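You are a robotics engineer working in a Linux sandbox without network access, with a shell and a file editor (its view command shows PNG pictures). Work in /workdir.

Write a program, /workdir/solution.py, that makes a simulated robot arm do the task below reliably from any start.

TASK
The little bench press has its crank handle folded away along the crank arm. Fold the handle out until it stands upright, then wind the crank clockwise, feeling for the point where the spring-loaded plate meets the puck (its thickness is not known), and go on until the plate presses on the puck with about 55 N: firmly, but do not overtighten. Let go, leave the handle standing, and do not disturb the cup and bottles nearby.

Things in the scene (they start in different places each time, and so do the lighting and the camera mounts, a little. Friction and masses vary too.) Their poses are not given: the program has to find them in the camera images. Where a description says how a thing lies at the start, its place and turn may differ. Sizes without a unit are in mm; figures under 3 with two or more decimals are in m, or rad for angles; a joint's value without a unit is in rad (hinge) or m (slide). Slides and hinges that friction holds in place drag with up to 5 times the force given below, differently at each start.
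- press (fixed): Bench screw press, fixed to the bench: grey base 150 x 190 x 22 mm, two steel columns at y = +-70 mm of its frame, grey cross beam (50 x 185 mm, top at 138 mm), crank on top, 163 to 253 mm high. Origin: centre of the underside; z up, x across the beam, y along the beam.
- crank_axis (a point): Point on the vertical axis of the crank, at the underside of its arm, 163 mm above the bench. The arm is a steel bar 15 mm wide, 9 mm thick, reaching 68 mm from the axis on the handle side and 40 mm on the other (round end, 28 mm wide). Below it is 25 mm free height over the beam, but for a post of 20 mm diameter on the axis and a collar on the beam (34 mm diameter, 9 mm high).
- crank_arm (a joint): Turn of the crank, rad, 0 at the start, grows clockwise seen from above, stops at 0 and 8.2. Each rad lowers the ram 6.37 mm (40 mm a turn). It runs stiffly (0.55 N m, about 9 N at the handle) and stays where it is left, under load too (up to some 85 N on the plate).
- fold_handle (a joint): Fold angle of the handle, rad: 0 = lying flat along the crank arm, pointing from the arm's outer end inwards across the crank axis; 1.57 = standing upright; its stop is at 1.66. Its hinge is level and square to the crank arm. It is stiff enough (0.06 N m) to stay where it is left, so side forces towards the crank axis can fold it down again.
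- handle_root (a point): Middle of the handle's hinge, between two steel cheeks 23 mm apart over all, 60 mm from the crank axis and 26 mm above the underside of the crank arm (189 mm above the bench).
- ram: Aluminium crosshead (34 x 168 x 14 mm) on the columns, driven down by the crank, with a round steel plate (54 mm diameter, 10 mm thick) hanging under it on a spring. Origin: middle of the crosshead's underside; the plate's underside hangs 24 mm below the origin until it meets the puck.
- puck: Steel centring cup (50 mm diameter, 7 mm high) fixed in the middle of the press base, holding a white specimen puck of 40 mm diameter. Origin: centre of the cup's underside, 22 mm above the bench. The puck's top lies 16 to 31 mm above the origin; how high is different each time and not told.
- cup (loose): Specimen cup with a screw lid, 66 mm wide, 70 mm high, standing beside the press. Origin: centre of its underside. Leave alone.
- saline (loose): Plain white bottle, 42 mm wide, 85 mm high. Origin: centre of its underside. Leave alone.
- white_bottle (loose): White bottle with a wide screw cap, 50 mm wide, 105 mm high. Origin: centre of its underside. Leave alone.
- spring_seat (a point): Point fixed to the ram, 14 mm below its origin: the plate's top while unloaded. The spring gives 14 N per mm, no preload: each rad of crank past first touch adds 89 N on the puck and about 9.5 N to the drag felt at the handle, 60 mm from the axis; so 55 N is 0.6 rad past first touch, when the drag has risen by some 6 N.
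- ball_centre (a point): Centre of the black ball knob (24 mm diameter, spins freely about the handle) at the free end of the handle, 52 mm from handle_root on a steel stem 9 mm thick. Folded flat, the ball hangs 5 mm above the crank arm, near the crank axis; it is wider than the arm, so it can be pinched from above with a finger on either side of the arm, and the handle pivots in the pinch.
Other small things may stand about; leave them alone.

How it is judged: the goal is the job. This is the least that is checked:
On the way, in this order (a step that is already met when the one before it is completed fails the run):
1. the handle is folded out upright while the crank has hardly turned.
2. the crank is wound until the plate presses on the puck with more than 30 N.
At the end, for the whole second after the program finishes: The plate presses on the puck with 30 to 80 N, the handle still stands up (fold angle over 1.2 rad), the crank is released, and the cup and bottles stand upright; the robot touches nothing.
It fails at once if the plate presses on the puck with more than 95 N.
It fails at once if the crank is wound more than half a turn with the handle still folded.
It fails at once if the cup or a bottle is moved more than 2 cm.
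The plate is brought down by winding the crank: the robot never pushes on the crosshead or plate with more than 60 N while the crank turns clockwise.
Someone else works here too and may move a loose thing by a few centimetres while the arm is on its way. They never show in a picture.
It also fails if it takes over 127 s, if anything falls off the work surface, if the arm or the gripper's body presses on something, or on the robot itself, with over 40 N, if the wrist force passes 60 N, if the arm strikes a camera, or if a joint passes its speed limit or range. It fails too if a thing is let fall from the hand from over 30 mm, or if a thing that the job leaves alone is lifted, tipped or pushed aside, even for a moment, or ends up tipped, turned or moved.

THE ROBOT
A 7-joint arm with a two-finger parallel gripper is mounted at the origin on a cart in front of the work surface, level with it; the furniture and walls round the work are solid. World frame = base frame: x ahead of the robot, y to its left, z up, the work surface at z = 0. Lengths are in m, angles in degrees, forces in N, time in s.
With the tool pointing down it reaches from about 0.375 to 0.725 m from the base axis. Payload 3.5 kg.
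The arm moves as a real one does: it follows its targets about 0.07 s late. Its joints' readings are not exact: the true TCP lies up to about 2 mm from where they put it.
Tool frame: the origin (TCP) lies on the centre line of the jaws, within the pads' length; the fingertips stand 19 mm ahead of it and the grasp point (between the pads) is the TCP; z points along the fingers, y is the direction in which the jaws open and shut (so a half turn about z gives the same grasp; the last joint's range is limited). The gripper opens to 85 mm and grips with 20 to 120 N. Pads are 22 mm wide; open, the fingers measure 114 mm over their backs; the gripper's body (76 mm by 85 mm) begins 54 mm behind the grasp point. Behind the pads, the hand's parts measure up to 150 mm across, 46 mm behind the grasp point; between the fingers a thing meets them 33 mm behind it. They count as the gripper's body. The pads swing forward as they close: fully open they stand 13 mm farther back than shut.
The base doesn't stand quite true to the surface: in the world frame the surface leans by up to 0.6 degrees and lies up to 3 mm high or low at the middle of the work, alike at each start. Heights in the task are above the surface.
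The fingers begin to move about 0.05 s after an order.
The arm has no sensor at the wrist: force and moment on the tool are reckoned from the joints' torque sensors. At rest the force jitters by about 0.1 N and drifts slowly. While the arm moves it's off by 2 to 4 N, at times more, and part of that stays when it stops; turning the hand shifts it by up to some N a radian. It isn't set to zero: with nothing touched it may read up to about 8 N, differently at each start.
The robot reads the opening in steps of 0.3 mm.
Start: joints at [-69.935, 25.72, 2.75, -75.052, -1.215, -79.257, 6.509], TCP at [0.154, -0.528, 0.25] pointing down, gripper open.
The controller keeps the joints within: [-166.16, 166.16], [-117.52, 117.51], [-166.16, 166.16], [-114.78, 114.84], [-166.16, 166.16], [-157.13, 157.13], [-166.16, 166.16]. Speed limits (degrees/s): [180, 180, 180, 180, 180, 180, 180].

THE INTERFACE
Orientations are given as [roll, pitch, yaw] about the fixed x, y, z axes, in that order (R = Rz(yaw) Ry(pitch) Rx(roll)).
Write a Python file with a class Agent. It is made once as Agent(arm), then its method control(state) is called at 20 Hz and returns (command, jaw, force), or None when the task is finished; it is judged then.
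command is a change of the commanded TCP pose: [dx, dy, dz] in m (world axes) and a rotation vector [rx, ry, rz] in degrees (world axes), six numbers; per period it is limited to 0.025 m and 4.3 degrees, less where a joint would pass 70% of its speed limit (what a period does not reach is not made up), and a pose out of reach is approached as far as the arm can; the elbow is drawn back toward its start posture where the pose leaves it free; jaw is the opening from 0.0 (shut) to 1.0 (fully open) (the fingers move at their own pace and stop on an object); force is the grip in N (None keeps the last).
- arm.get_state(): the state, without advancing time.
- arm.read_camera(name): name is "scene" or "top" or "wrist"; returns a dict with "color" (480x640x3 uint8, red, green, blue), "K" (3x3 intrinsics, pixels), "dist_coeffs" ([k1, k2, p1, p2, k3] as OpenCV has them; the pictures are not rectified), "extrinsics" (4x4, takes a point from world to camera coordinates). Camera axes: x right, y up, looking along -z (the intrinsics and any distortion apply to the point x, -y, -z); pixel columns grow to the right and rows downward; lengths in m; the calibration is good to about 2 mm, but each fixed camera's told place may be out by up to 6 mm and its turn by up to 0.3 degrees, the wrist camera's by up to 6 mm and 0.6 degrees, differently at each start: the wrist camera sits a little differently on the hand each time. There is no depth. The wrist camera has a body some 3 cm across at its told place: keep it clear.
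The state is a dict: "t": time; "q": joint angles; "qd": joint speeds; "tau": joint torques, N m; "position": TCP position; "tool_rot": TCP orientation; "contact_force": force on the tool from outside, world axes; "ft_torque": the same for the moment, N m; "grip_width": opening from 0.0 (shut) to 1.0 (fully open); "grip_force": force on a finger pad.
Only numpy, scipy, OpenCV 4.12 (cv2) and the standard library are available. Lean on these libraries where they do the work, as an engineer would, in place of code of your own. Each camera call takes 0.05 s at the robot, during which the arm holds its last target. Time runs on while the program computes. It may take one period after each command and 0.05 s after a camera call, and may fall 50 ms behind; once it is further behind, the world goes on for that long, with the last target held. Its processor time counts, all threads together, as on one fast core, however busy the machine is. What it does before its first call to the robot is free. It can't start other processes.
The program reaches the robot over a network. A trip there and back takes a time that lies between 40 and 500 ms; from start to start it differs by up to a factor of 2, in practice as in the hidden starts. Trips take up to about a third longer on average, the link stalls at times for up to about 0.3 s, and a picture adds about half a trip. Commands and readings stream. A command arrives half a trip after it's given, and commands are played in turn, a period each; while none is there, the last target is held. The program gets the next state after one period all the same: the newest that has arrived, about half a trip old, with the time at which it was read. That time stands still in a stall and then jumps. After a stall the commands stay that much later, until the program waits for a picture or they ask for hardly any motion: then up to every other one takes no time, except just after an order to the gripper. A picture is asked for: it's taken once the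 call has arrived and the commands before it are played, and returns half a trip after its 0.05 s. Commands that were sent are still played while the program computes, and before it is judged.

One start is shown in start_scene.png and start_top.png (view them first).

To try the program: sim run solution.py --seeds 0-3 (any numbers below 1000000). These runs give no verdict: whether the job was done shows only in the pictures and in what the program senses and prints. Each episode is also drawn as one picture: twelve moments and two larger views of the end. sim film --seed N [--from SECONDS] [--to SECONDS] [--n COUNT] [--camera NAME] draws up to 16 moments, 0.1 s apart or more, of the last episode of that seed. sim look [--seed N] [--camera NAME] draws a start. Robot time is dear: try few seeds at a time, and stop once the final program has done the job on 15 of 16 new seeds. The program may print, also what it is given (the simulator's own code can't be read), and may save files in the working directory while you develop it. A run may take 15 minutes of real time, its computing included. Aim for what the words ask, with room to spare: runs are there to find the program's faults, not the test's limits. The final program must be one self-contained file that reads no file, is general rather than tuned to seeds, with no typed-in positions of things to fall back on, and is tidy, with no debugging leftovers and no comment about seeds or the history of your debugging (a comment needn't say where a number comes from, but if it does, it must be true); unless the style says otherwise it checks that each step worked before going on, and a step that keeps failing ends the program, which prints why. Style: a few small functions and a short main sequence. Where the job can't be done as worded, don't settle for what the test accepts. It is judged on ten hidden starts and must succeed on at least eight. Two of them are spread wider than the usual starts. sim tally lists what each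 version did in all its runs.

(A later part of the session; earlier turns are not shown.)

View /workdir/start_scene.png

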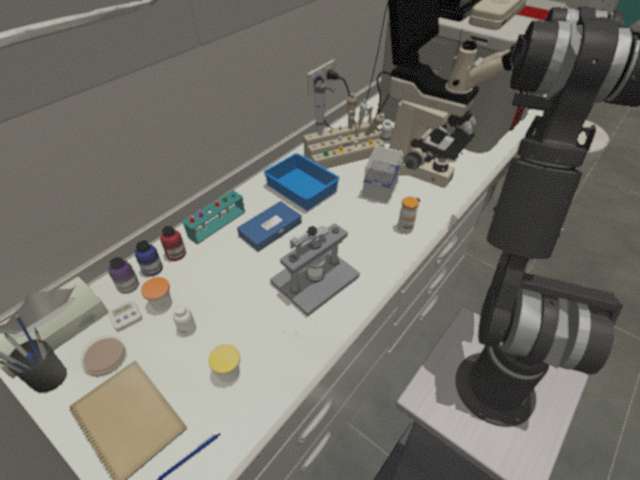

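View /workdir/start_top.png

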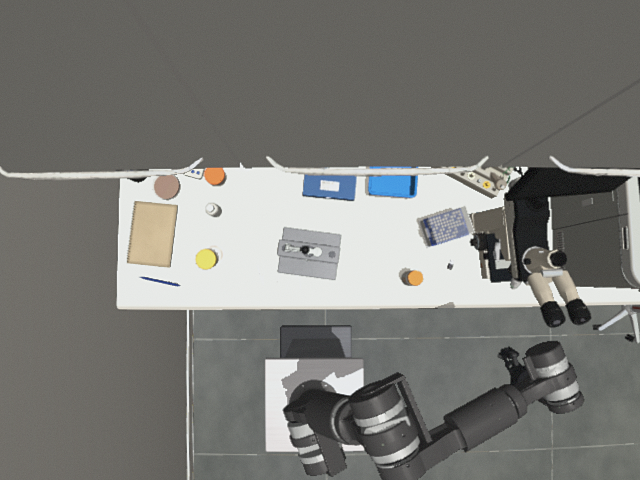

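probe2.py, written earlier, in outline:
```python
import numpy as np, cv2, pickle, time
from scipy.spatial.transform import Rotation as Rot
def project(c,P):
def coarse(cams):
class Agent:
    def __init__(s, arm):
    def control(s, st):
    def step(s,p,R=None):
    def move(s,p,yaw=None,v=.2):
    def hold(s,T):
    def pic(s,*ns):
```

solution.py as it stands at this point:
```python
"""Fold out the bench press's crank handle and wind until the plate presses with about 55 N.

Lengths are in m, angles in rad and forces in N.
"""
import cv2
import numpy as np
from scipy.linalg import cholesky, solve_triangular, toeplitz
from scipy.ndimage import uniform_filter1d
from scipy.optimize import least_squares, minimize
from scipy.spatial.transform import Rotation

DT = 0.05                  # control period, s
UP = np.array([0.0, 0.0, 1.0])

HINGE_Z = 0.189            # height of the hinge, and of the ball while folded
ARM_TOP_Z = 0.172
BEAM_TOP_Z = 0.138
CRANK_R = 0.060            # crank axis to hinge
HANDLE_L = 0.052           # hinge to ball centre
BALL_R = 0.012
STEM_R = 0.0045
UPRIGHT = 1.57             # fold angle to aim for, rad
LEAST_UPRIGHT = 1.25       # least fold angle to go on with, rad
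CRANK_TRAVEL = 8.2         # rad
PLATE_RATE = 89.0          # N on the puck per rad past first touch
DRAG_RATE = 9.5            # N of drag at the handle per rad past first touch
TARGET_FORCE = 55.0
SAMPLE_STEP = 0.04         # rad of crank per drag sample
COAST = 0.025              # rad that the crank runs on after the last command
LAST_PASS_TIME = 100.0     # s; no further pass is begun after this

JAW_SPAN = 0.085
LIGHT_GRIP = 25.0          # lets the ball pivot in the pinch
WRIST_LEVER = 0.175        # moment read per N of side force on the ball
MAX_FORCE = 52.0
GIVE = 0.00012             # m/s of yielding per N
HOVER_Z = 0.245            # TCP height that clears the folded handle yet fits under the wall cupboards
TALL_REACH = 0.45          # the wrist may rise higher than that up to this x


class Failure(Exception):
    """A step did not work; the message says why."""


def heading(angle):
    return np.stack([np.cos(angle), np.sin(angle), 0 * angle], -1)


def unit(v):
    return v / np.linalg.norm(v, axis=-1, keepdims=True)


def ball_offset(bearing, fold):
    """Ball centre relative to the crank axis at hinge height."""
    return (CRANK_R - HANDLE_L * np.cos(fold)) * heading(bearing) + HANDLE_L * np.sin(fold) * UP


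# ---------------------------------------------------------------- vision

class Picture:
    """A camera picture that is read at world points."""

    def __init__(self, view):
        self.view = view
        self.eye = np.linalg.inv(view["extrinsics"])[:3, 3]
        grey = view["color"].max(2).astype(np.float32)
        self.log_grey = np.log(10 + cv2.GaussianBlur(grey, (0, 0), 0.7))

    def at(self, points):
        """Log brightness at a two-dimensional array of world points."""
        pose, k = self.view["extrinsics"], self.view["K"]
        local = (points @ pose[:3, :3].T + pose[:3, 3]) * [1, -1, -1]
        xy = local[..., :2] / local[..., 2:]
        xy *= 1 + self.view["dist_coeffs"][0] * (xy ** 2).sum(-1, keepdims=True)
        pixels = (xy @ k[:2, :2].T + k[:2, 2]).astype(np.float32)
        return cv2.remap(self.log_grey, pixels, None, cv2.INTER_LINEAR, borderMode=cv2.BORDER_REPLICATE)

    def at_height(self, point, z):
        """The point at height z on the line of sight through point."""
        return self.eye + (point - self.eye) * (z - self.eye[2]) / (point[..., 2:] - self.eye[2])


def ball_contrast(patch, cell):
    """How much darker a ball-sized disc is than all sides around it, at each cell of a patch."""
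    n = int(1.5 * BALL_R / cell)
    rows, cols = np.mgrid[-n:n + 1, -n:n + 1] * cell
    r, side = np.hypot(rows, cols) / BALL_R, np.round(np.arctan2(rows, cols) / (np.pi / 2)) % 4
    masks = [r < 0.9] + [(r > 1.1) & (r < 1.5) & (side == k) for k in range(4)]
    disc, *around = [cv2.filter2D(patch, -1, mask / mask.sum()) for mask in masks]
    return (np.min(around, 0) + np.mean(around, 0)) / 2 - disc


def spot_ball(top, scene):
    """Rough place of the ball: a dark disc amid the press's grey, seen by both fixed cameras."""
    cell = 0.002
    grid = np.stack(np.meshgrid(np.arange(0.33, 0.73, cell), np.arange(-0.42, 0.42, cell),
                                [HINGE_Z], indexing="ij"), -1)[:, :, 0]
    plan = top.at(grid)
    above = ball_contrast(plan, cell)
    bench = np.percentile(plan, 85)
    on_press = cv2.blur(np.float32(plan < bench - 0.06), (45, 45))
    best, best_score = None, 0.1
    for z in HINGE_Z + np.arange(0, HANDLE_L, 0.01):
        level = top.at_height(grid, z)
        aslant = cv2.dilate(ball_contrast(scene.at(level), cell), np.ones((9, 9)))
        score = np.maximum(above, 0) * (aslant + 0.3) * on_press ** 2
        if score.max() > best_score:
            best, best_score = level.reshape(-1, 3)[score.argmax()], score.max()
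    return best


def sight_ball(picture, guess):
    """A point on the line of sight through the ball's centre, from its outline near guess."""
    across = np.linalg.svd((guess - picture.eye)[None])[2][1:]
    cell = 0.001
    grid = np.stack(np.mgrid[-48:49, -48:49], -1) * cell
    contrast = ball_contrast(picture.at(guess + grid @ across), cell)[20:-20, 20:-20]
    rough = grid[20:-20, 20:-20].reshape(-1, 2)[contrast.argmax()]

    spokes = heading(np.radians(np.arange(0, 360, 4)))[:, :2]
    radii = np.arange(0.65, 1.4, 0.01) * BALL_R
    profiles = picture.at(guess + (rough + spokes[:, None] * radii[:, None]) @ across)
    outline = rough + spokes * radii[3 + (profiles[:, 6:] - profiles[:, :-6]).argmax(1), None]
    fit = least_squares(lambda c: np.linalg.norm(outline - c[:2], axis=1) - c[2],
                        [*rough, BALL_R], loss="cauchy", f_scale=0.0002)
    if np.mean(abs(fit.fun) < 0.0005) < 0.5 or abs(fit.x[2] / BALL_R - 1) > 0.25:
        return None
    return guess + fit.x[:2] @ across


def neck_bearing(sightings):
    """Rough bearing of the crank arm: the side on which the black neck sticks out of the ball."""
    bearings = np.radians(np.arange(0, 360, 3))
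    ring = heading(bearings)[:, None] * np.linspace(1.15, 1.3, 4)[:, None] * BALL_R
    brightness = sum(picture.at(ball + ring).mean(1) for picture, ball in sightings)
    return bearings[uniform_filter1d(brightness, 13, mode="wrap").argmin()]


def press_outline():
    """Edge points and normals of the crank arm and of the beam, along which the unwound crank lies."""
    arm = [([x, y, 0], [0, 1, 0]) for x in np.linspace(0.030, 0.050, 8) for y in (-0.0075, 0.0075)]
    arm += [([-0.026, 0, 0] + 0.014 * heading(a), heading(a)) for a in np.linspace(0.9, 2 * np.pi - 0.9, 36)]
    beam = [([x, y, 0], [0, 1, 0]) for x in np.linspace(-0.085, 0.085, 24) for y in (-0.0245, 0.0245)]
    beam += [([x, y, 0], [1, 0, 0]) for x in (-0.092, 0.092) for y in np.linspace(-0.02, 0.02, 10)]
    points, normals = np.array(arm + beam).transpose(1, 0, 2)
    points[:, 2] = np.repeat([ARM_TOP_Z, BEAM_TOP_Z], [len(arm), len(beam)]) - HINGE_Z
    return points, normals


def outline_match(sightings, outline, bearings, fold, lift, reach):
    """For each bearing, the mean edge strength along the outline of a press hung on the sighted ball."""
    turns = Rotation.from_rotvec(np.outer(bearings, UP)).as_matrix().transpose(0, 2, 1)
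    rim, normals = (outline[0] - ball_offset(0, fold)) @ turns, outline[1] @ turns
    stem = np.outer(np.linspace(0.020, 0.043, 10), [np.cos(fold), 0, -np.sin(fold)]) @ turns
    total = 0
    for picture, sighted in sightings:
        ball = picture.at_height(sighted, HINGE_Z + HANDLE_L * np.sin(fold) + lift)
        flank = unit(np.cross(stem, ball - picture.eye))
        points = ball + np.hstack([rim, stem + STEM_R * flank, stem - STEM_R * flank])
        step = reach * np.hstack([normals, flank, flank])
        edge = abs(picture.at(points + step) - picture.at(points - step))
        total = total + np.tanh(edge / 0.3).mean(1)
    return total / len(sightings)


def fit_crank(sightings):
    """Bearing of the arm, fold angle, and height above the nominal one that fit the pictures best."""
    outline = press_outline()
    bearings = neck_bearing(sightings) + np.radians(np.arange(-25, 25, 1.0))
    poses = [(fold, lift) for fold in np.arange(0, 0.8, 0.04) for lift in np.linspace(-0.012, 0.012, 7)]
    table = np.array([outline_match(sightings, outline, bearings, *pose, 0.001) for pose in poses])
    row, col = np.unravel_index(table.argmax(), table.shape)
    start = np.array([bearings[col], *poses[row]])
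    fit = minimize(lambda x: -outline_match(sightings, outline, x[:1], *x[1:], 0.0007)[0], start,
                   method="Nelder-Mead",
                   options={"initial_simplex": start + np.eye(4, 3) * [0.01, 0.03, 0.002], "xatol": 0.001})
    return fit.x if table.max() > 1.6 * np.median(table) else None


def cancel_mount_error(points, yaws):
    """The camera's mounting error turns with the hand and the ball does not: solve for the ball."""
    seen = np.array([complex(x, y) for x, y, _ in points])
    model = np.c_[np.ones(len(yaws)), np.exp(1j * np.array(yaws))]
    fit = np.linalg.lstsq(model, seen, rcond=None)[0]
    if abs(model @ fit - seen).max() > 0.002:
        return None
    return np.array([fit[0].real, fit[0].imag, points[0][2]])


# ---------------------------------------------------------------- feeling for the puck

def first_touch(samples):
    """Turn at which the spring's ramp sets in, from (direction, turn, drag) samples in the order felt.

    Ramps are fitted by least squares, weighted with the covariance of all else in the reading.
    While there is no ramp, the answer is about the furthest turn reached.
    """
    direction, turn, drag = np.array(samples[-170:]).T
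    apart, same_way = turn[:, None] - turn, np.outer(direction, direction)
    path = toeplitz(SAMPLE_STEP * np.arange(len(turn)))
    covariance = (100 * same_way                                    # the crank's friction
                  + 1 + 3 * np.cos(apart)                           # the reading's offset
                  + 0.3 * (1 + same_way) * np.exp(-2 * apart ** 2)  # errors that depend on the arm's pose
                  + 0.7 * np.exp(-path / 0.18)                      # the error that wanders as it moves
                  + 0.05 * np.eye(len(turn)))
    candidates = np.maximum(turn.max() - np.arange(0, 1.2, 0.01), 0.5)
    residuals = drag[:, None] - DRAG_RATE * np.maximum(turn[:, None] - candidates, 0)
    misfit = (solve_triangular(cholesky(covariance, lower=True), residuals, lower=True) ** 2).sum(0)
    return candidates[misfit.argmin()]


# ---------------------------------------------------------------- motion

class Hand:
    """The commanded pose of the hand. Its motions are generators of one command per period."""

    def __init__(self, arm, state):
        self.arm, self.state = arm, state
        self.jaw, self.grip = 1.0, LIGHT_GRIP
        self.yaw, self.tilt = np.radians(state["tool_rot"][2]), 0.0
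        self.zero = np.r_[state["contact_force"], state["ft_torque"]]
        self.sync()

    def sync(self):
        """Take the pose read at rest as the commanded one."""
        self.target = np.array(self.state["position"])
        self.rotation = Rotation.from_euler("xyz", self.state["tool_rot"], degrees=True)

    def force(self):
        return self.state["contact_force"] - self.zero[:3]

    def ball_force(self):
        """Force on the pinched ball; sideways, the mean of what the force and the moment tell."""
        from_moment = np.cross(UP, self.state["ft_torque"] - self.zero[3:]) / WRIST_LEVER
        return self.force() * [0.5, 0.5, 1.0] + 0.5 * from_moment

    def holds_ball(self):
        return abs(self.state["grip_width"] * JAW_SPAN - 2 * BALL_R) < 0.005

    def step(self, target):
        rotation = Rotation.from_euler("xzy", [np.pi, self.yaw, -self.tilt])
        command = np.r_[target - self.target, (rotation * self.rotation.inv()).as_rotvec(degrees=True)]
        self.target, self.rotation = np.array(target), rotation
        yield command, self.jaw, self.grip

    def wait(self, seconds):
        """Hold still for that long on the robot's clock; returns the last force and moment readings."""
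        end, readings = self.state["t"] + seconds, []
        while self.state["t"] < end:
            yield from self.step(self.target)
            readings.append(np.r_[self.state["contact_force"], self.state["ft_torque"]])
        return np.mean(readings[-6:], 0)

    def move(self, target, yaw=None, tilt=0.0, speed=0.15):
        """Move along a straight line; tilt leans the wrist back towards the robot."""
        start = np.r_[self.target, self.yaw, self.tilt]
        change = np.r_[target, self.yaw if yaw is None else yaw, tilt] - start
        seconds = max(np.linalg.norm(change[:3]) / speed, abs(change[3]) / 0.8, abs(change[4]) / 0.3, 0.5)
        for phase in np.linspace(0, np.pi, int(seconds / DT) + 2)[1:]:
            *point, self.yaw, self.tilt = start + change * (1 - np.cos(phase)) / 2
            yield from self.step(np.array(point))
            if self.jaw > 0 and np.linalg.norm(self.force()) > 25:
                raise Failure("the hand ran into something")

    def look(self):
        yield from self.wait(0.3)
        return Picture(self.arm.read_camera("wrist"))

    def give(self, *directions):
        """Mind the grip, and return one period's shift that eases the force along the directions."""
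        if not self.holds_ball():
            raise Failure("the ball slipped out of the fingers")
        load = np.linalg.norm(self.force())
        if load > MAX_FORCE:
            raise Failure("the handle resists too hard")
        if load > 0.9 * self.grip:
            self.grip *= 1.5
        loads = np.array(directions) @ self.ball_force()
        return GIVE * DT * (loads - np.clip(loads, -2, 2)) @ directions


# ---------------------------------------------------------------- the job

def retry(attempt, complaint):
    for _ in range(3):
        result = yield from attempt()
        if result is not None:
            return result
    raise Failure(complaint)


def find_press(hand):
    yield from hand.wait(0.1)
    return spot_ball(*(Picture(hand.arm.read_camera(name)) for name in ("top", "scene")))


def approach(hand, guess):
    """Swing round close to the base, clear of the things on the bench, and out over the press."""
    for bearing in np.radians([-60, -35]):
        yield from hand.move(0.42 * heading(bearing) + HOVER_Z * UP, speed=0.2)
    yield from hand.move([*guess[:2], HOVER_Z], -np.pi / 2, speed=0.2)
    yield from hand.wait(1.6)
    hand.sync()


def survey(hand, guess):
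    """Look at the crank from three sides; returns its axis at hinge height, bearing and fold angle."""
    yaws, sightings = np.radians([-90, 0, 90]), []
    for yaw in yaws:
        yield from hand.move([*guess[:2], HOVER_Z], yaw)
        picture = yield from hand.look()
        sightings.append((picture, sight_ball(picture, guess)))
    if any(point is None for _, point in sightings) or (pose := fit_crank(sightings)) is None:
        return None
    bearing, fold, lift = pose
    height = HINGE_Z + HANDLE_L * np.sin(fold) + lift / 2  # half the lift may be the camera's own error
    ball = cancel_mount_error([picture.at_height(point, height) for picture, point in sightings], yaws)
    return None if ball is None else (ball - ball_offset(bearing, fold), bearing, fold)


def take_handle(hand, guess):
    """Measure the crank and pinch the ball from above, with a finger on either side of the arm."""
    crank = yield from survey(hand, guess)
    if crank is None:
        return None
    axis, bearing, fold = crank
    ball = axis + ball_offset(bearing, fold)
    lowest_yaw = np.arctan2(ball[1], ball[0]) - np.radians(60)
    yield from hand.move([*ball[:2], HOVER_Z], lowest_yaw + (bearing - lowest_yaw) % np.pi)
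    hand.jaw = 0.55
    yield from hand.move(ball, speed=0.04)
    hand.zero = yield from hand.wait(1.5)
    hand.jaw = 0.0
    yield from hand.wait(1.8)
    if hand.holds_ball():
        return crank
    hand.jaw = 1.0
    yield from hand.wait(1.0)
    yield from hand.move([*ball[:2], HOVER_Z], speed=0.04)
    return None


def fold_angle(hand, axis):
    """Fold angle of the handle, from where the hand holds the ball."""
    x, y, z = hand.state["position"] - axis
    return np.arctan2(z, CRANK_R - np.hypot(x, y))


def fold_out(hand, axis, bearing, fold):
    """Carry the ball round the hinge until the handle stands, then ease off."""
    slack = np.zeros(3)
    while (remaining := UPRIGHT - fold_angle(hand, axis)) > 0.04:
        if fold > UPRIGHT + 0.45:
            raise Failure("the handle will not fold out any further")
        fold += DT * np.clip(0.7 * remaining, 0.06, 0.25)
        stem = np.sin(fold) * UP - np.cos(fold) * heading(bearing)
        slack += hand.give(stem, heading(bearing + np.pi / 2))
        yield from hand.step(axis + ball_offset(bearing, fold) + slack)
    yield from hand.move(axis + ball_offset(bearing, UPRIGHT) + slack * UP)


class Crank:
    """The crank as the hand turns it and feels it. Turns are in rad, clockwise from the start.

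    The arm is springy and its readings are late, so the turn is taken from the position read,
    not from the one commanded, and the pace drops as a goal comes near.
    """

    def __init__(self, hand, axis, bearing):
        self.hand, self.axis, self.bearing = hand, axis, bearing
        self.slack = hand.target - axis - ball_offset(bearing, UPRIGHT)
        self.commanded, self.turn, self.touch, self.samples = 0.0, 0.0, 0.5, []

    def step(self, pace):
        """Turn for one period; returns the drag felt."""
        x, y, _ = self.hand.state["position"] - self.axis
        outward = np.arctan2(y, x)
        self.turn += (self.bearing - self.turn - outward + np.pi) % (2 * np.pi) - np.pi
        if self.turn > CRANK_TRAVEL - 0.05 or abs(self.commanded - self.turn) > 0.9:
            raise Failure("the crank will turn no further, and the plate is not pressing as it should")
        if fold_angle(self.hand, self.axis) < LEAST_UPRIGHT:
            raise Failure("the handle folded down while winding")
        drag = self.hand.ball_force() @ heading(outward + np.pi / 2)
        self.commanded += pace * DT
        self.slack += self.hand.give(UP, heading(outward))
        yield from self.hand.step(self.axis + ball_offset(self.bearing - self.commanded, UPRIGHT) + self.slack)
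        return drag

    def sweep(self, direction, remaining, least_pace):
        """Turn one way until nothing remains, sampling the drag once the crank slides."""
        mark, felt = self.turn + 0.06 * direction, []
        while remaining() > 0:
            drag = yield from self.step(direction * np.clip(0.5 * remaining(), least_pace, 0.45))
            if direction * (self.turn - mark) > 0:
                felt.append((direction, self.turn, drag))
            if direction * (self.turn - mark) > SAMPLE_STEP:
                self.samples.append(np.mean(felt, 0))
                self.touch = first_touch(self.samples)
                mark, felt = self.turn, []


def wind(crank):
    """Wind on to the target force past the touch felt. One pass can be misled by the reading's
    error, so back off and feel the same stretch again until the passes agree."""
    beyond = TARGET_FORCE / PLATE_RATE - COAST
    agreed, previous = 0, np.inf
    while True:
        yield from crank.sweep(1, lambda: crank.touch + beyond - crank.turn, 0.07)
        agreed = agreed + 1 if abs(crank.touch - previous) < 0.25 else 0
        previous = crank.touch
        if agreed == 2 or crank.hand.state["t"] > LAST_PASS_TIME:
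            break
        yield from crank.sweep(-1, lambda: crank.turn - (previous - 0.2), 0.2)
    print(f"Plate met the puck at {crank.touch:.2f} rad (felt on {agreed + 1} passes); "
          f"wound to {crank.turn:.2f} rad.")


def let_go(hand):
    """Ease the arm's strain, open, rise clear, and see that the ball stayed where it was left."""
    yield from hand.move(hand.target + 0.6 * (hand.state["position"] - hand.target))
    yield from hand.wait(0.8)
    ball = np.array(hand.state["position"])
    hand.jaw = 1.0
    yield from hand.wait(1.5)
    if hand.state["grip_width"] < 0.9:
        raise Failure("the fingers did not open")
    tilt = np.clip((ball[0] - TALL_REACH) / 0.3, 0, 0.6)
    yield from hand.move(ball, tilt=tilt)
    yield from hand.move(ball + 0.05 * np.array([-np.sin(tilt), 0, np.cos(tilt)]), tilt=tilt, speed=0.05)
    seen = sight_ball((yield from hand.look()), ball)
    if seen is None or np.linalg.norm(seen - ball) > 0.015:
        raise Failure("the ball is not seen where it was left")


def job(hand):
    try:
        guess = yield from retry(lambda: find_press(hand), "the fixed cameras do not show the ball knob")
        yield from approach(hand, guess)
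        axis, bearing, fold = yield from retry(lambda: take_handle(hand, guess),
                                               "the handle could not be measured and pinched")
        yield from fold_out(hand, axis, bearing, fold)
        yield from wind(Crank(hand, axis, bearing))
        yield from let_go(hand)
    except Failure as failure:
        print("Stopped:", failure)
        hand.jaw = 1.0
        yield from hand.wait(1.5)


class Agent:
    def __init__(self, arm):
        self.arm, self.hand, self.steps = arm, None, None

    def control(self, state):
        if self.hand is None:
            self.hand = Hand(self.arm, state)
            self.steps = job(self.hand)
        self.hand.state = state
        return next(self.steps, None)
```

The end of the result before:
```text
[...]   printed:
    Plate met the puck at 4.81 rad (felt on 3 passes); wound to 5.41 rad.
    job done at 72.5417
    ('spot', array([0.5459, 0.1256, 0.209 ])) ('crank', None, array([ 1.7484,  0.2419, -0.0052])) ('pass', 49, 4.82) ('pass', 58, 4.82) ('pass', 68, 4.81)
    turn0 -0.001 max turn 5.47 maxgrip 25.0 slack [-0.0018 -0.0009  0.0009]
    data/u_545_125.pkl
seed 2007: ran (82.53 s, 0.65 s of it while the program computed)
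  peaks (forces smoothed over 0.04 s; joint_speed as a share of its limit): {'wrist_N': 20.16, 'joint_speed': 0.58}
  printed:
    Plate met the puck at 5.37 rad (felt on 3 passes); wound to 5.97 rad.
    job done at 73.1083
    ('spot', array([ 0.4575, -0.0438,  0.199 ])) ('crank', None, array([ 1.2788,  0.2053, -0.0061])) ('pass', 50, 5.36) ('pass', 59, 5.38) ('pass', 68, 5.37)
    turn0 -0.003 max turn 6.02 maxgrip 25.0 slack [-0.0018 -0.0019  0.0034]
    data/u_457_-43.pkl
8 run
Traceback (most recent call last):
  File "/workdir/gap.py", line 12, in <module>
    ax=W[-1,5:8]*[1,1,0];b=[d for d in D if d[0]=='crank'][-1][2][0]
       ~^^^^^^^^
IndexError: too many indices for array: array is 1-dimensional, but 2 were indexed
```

```bash
cd /workdir; mv data/u_450_138.pkl data/v_450_138.pkl; python3 gap.py data/u_*
cat > t4.py <<'E'
import pickle,glob,sys
src=open('solution.py').read().replace("    if np.mean(abs(fit.fun) < 0.0005)","    INFO[:]=[np.mean(abs(fit.fun)<0.0005),fit.x,rough,contrast.max(),guess+outline@across]\n    if np.mean(abs(fit.fun) < 0.0005)")
INFO=[];exec(src);import probe2
np.set_printoptions(precision=4,suppress=True,linewidth=190,legacy='1.25')
ims=[]
for f in sys.argv[1:]:
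    log,pics,D,W=pickle.load(open(f,'rb'));b=D[0][1];o=''
    for p in [p for p in pics if p[0]=='wrist'][:3]:
        r=sight_ball(Picture(p[1]),b);o+=' | %.2f r%.1f c%.2f %s'%(INFO[0],INFO[1][2]*1000,INFO[3],(INFO[1][:2]*1000).round())
        im=cv2.resize(p[1]['color'][...,::-1],None,fx=2,fy=2)
        for u in probe2.project(p[1],INFO[4]): cv2.circle(im,tuple((u*2+1).astype(int)),1,(0,0,255),-1)
        ims.append(im[250:850,340:940])
    print(f,o)
cv2.imwrite('m.png',np.hstack(ims[:3]))
E
python3 t4.py data/v_450* data/v_519* data/[rtu]_* old/u_*
```

View /workdir/m.png

```text
data/u_457_-125.pkl pose [  4.   -6.4 -16.1  -2. ] ram 72.6 plate 56.2  force 106 N | bevel 4.9 turn 4.76 ram0 102.9 plate0 82.7
data/u_457_-43.pkl pose [ 8.  -3.5 -6.7 -1.6] ram 66.2 plate 46.8  force 64 N | bevel 1.9 turn 5.97 ram0 104.3 plate0 81.0
data/u_490_-43.pkl pose [ 2.3  2.3 -7.1 -1. ] ram 75.7 plate 56.2  force 64 N | bevel 4.3 turn 4.66 ram0 105.3 plate0 82.1
data/u_514_31.pkl pose [-6.8  0.5 -1.7 -0.1] ram 71.6 plate 52.1  force 62 N | bevel 3.7 turn 5.20 ram0 104.7 plate0 81.4
data/u_545_125.pkl pose [-6.8  0.3 -4.9  0.9] ram 74.7 plate 50.8  force 1 N | bevel 0.0 turn 5.41 ram0 109.1 plate0 81.4
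data/u_548_130.pkl pose [-4.9 -4.  -5.4 -1.4] ram 67.1 plate 47.7  force 65 N | bevel 4.3 turn 5.90 ram0 104.6 plate0 81.5
data/u_606_233.pkl pose [-2.2 -4.5 -9.6 -3.1] ram 68.7 plate 50.0  force 74 N | bevel 4.6 turn 5.43 ram0 103.3 plate0 80.8
data/v_450_138.pkl  | 0.83 r12.3 c0.29 [-4. -1.] | 0.80 r12.1 c0.34 [-3.  1.] | 0.49 r13.7 c0.26 [-4. -3.]
data/v_519_41.pkl  | 0.81 r11.8 c0.93 [-1.  0.] | 0.81 r11.8 c0.92 [2. 2.] | 0.80 r11.8 c1.01 [-2. -4.]
data/r_439_116.pkl  | 0.69 r11.5 c0.64 [ -4. -13.] | 0.78 r11.4 c0.60 [-3. -7.] | 0.80 r11.0 c0.66 [-4.  2.]
data/r_502_58.pkl  | 0.82 r12.2 c1.01 [1. 9.] | 0.82 r11.9 c1.26 [-3. 13.] | 0.80 r12.2 c0.93 [-11.  -2.]
data/r_522_11.pkl  | 0.82 r11.1 c0.74 [ -5. -12.] | 0.79 r11.2 c0.67 [ -1. -14.] | 0.84 r10.9 c0.68 [7. 3.]
data/r_546_-171.pkl  | 0.80 r11.9 c0.79 [ 5. -1.] | 0.83 r11.9 c1.04 [ 4. -3.] | 0.82 r12.1 c0.67 [4. 0.]
data/t_409_91.pkl  | 0.81 r11.2 c0.94 [ 2. -3.] | 0.82 r11.2 c0.84 [ 6. -3.] | 0.81 r11.4 c1.01 [ 4. -4.]
data/t_467_172.pkl  | 0.81 r11.2 c1.00 [-8. -3.] | 0.84 r11.2 c1.12 [-1. -8.] | 0.82 r11.2 c1.10 [ 8. -2.]
data/t_519_41.pkl  | 0.81 r11.8 c0.93 [-1.  0.] | 0.81 r11.8 c0.92 [2. 2.] | 0.80 r11.8 c1.01 [-2. -4.]
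data/t_530_-73.pkl  | 0.82 r11.8 c1.11 [-0.  2.] | 0.82 r11.8 c1.20 [-1.  1.] | 0.83 r11.8 c0.97 [1. 0.]
data/u_457_-125.pkl  | 0.82 r11.2 c1.04 [ -7. -10.] | 0.81 r11.1 c0.98 [-1. -9.] | 0.82 r11.0 c0.67 [ 2. -2.]
data/u_457_-43.pkl  | 0.82 r11.5 c1.09 [-4.  0.] | 0.83 r11.3 c1.22 [-6. -0.] | 0.84 r11.3 c1.04 [-2.  3.]
data/u_490_-43.pkl  | 0.81 r11.8 c0.99 [-7.  0.] | 0.81 r11.7 c1.06 [-7. -3.] | 0.82 r11.6 c0.95 [0. 3.]
data/u_514_31.pkl  | 0.82 r10.9 c1.02 [ -5. -12.] | 0.82 r10.8 c1.12 [-1. -6.] | 0.83 r10.6 c1.01 [-4. -1.]
data/u_545_125.pkl  | 0.83 r11.1 c1.04 [-3. -2.] | 0.82 r11.0 c1.17 [4. 0.] | 0.80 r11.2 c0.94 [-2. -9.]
data/u_548_130.pkl  | 0.83 r10.9 c0.63 [  1. -13.] | 0.78 r11.0 c0.70 [  4. -12.] | 0.83 r10.8 c0.52 [5. 1.]
data/u_606_233.pkl  | 0.81 r11.1 c0.94 [-12. -11.] | 0.80 r10.9 c1.18 [ -4. -11.] | 0.83 r10.7 c0.96 [ 2. -2.]
old/u_408_122.pkl  | 0.82 r12.3 c0.89 [7. 5.] | 0.83 r12.5 c0.82 [ 1. -2.] | 0.80 r12.6 c0.78 [9. 7.]
old/u_503_-200.pkl  | 0.83 r11.4 c0.55 [ -1. -11.] | 0.81 r11.7 c0.48 [  3. -12.] | 0.82 r11.4 c0.58 [7. 2.]
old/u_584_204.pkl  | 0.81 r11.7 c0.61 [ 2. -1.] | 0.82 r11.7 c0.60 [ 5. -0.] | 0.82 r11.8 c0.77 [ 1. -5.]
old/u_614_122.pkl  | 0.80 r11.3 c1.04 [-2. -8.] | 0.82 r11.3 c0.97 [ 2. -8.] | 0.82 r11.3 c0.99 [ 4. -1.]
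```

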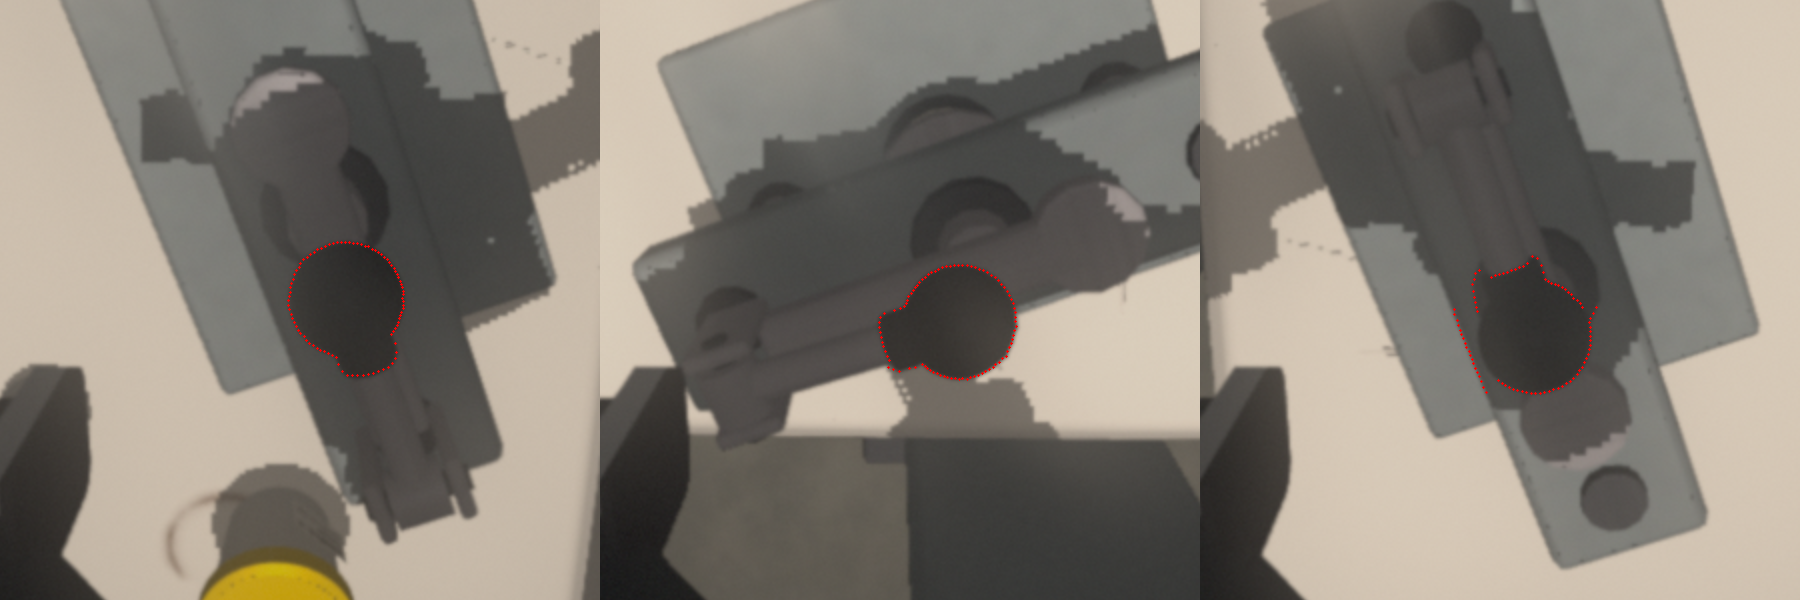

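```bash
cd /workdir; python3 - <<'E'
s=open('solution.py').read()
a=s.index("    spokes = heading(np.radians(np.arange(0, 360, 4)))");b=s.index("    if np.mean(abs(fit.fun)")
s=s[:a]+'''    spokes = heading(np.radians(np.arange(0, 360, 4)))[:, :2]

    def edges(circles):
        """Outward rise in brightness at each spoke of each (x, y, radius) circle."""
        inner, outer = (picture.at(guess + (circles[:, None, :2] + spokes * (circles[:, None, 2:] + d)) @ across)
                        for d in (-0.0004, 0.0004))
        return outer - inner

    circles = [*rough, BALL_R] + np.mgrid[-10:11, -10:11, -4:4].reshape(3, -1).T * 0.0005
    circle = circles[np.tanh(edges(circles) / 0.1).sum(1).argmax()]
    nearby = circle + np.outer(np.linspace(-0.0012, 0.0012, 25), [0, 0, 1])
    outline = circle[:2] + spokes * nearby[edges(nearby).argmax(0), 2:]
    fit = least_squares(lambda c: np.linalg.norm(outline - c[:2], axis=1) - c[2],
                        circle, loss="cauchy", f_scale=0.0002)
'''+s[b:]
s=s.replace("    if np.mean(abs(fit.fun) < 0.0005) < 0.5 or abs(fit.x[2] / BALL_R - 1) > 0.25:\n","    if np.mean(edges(fit.x[None]) > 0.04) < 0.55:\n")
s=s.replace("for _ in range(3):\n        result = yield from attempt()","for count in range(3):\n        result = yield from attempt(count)")
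s=s.replace("retry(lambda: find_press","retry(lambda _: find_press").replace("retry(lambda: take_handle(hand, guess),","retry(lambda count: take_handle(hand, guess, count),")
s=s.replace("def survey(hand, guess):","def survey(hand, guess, count):").replace("def take_handle(hand, guess):","def take_handle(hand, guess, count):").replace("survey(hand, guess)\n","survey(hand, guess, count)\n")
s=s.replace('''returns its axis at hinge height, bearing and fold angle."""
    yaws, sightings = np.radians([-90, 0, 90]), []''','''returns its axis at hinge height, bearing and fold angle."""
    yaws = np.radians([(-90, 0, 90), (65, -15, -65), (-45, 30, 105)][count])  # fresh views for each try
    sightings = []''')
open('solution.py','w').write(s)
s=open('t4.py').read().replace('''"    if np.mean(abs(fit.fun) < 0.0005)","    INFO[:]=[np.mean(abs(fit.fun)<0.0005),fit.x,rough,contrast.max(),guess+outline@across]\\n    if np.mean(abs(fit.fun) < 0.0005)"''','''"    if np.mean(edges(fit","    INFO[:]=[np.mean(edges(fit.x[None])>.04),fit.x,rough,contrast.max(),guess+outline@across]\\n    if np.mean(edges(fit"''')
s=s.replace("o=''\n","o='';S=[]\n").replace("r=sight_ball(Picture(p[1]),b);","r=sight_ball(Picture(p[1]),b);S.append((Picture(p[1]),r));").replace("    print(f,o)","""    x=fit_crank(S);old=[d for d in D if d[0]=='crank']
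    c=cancel_mount_error([p.at_height(q,HINGE_Z+HANDLE_L*np.sin(x[1])+x[2]/2) for p,q in S],np.radians([-90,0,90]))-ball_offset(*x[:2])
    no=[sight_ball(S[0][0],b+d) is None for d in([.07,0,0],[-.07,0,0],[0,.07,0],[0,-.07,0])]
    print(f,o,x,((c-W[0][5:8])*1000).round(1) if W else c,no)""")
open('t4.py','w').write(s)
E
python3 t4.py data/v_450* data/v_519* data/[tu]_* old/u_*;  python3 gap.py data/u_457_-125* data/u_490* data/u_545* data/u_606*
```

View /workdir/g.png

View /workdir/m.png

```text
data/v_450_138.pkl  | 0.84 r12.3 c0.29 [-3. -1.] | 0.84 r12.1 c0.34 [-3.  1.] | 0.82 r12.2 c0.26 [-5. -1.] [ 1.9275  0.1311 -0.0027] [0.4518 0.1259 0.1877] [True, True, True, True]
data/v_519_41.pkl  | 0.92 r11.9 c0.93 [-1.  0.] | 0.86 r11.7 c0.92 [2. 2.] | 0.89 r11.8 c1.01 [-2. -4.] [ 0.7352  0.2301 -0.0014] [0.5096 0.0348 0.1883] [True, False, True, True]
data/t_409_91.pkl  | 0.93 r11.2 c0.94 [ 2. -3.] | 0.93 r11.2 c0.84 [ 6. -3.] | 0.86 r11.3 c1.01 [ 4. -4.] [ 1.7031  0.0893 -0.0024] [-0. -0.  0.] [True, False, True, False]
data/t_467_172.pkl  | 0.93 r11.3 c1.00 [-8. -3.] | 0.87 r11.2 c1.12 [-1. -8.] | 0.89 r11.2 c1.10 [ 8. -2.] [ 1.1504  0.1171 -0.0093] [ 0.   0.  -0.5] [True, False, True, True]
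data/t_519_41.pkl  | 0.92 r11.9 c0.93 [-1.  0.] | 0.86 r11.7 c0.92 [2. 2.] | 0.89 r11.8 c1.01 [-2. -4.] [ 0.7352  0.2301 -0.0014] [-0. -0. -0.] [True, False, True, True]
data/t_530_-73.pkl  | 0.90 r11.8 c1.11 [0. 2.] | 0.90 r11.8 c1.20 [-1.  1.] | 0.87 r11.8 c0.97 [1. 0.] [ 1.2709  0.0318 -0.0031] [0. 0. 0.] [True, False, True, True]
data/u_457_-125.pkl  | 0.93 r11.2 c1.04 [ -7. -10.] | 0.98 r11.1 c0.98 [-1. -9.] | 0.84 r11.0 c0.67 [ 2. -2.] [ 1.6532  0.1251 -0.0109] [-0.  0.  0.] [True, False, True, True]
data/u_457_-43.pkl  | 0.92 r11.5 c1.09 [-4.  0.] | 0.93 r11.3 c1.22 [-6. -0.] | 0.89 r11.3 c1.04 [-2.  3.] [ 1.2768  0.1932 -0.0038] [0.  0.1 1.2] [True, False, True, True]
data/u_490_-43.pkl  | 0.92 r11.8 c0.99 [-7.  0.] | 0.97 r11.6 c1.06 [-7. -3.] | 0.87 r11.6 c0.95 [0. 3.] [ 2.3071  0.0812 -0.0053] [ 0.  -0.  -0.1] [True, False, True, False]
data/u_514_31.pkl  | 0.88 r11.0 c1.02 [ -5. -12.] | 0.94 r10.8 c1.12 [-1. -6.] | 0.90 r10.6 c1.01 [-4. -1.] [ 1.9318  0.1338 -0.0041] [-0.  0.  0.] [True, False, True, True]
data/u_545_125.pkl  | 0.91 r11.2 c1.04 [-3. -2.] | 0.91 r11.0 c1.17 [4. 0.] | 0.88 r11.2 c0.94 [-2. -9.] [ 1.7482  0.2427 -0.0051] [-0.  -0.   0.1] [True, False, True, True]
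data/u_548_130.pkl  | 0.86 r10.9 c0.63 [  1. -13.] | 0.94 r11.0 c0.70 [  4. -12.] | 0.87 r10.9 c0.52 [5. 1.] [ 2.4772  0.0233 -0.0093] [-0. -0. -0.] [True, True, True, True]
data/u_606_233.pkl  | 1.00 r11.1 c0.94 [-12. -11.] | 0.86 r10.8 c1.18 [ -4. -11.] | 0.86 r10.7 c0.96 [ 2. -2.] [ 0.99    0.1253 -0.0043] [ 0. -0.  0.] [False, False, True, True]
old/u_408_122.pkl  | 0.89 r12.3 c0.89 [7. 5.] | 0.99 r12.5 c0.82 [ 1. -2.] | 0.86 r12.6 c0.78 [9. 7.] [ 1.6863  0.2677 -0.0039] [-0.  0.  0.] [True, True, True, False]
old/u_503_-200.pkl  | 0.89 r11.4 c0.55 [ -1. -11.] | 0.84 r11.6 c0.48 [  3. -12.] | 0.86 r11.4 c0.58 [7. 2.] [ 0.6863  0.1701 -0.0071] [-0. -0.  0.] [True, True, True, True]
old/u_584_204.pkl  | 0.93 r11.7 c0.61 [ 3. -1.] | 0.87 r11.7 c0.60 [5. 0.] | 0.86 r11.8 c0.77 [ 1. -5.] [ 2.5898  0.0609 -0.0037] [-0.  0.  0.] [False, False, True, True]
old/u_614_122.pkl  | 0.93 r11.3 c1.04 [-2. -8.] | 0.88 r11.3 c0.97 [ 2. -8.] | 0.86 r11.2 c0.99 [ 4. -1.] [ 0.9048  0.1226 -0.0078] [ 0. -0. -0.] [True, False, True, True]
data/u_457_-125.pkl pose [  4.   -6.4 -16.1  -2. ] ram 72.6 plate 56.2  force 106 N | bevel 4.9 turn 4.76 ram0 102.9 plate0 82.7
data/u_490_-43.pkl pose [ 2.3  2.3 -7.1 -1. ] ram 75.7 plate 56.2  force 64 N | bevel 4.3 turn 4.66 ram0 105.3 plate0 82.1
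data/u_545_125.pkl pose [-6.8  0.3 -4.9  0.9] ram 74.7 plate 50.8  force 1 N | bevel 0.0 turn 5.41 ram0 109.1 plate0 81.4
data/u_606_233.pkl pose [-2.2 -4.5 -9.6 -3.1] ram 68.7 plate 50.0  force 74 N | bevel 4.6 turn 5.43 ram0 103.3 plate0 80.8
```

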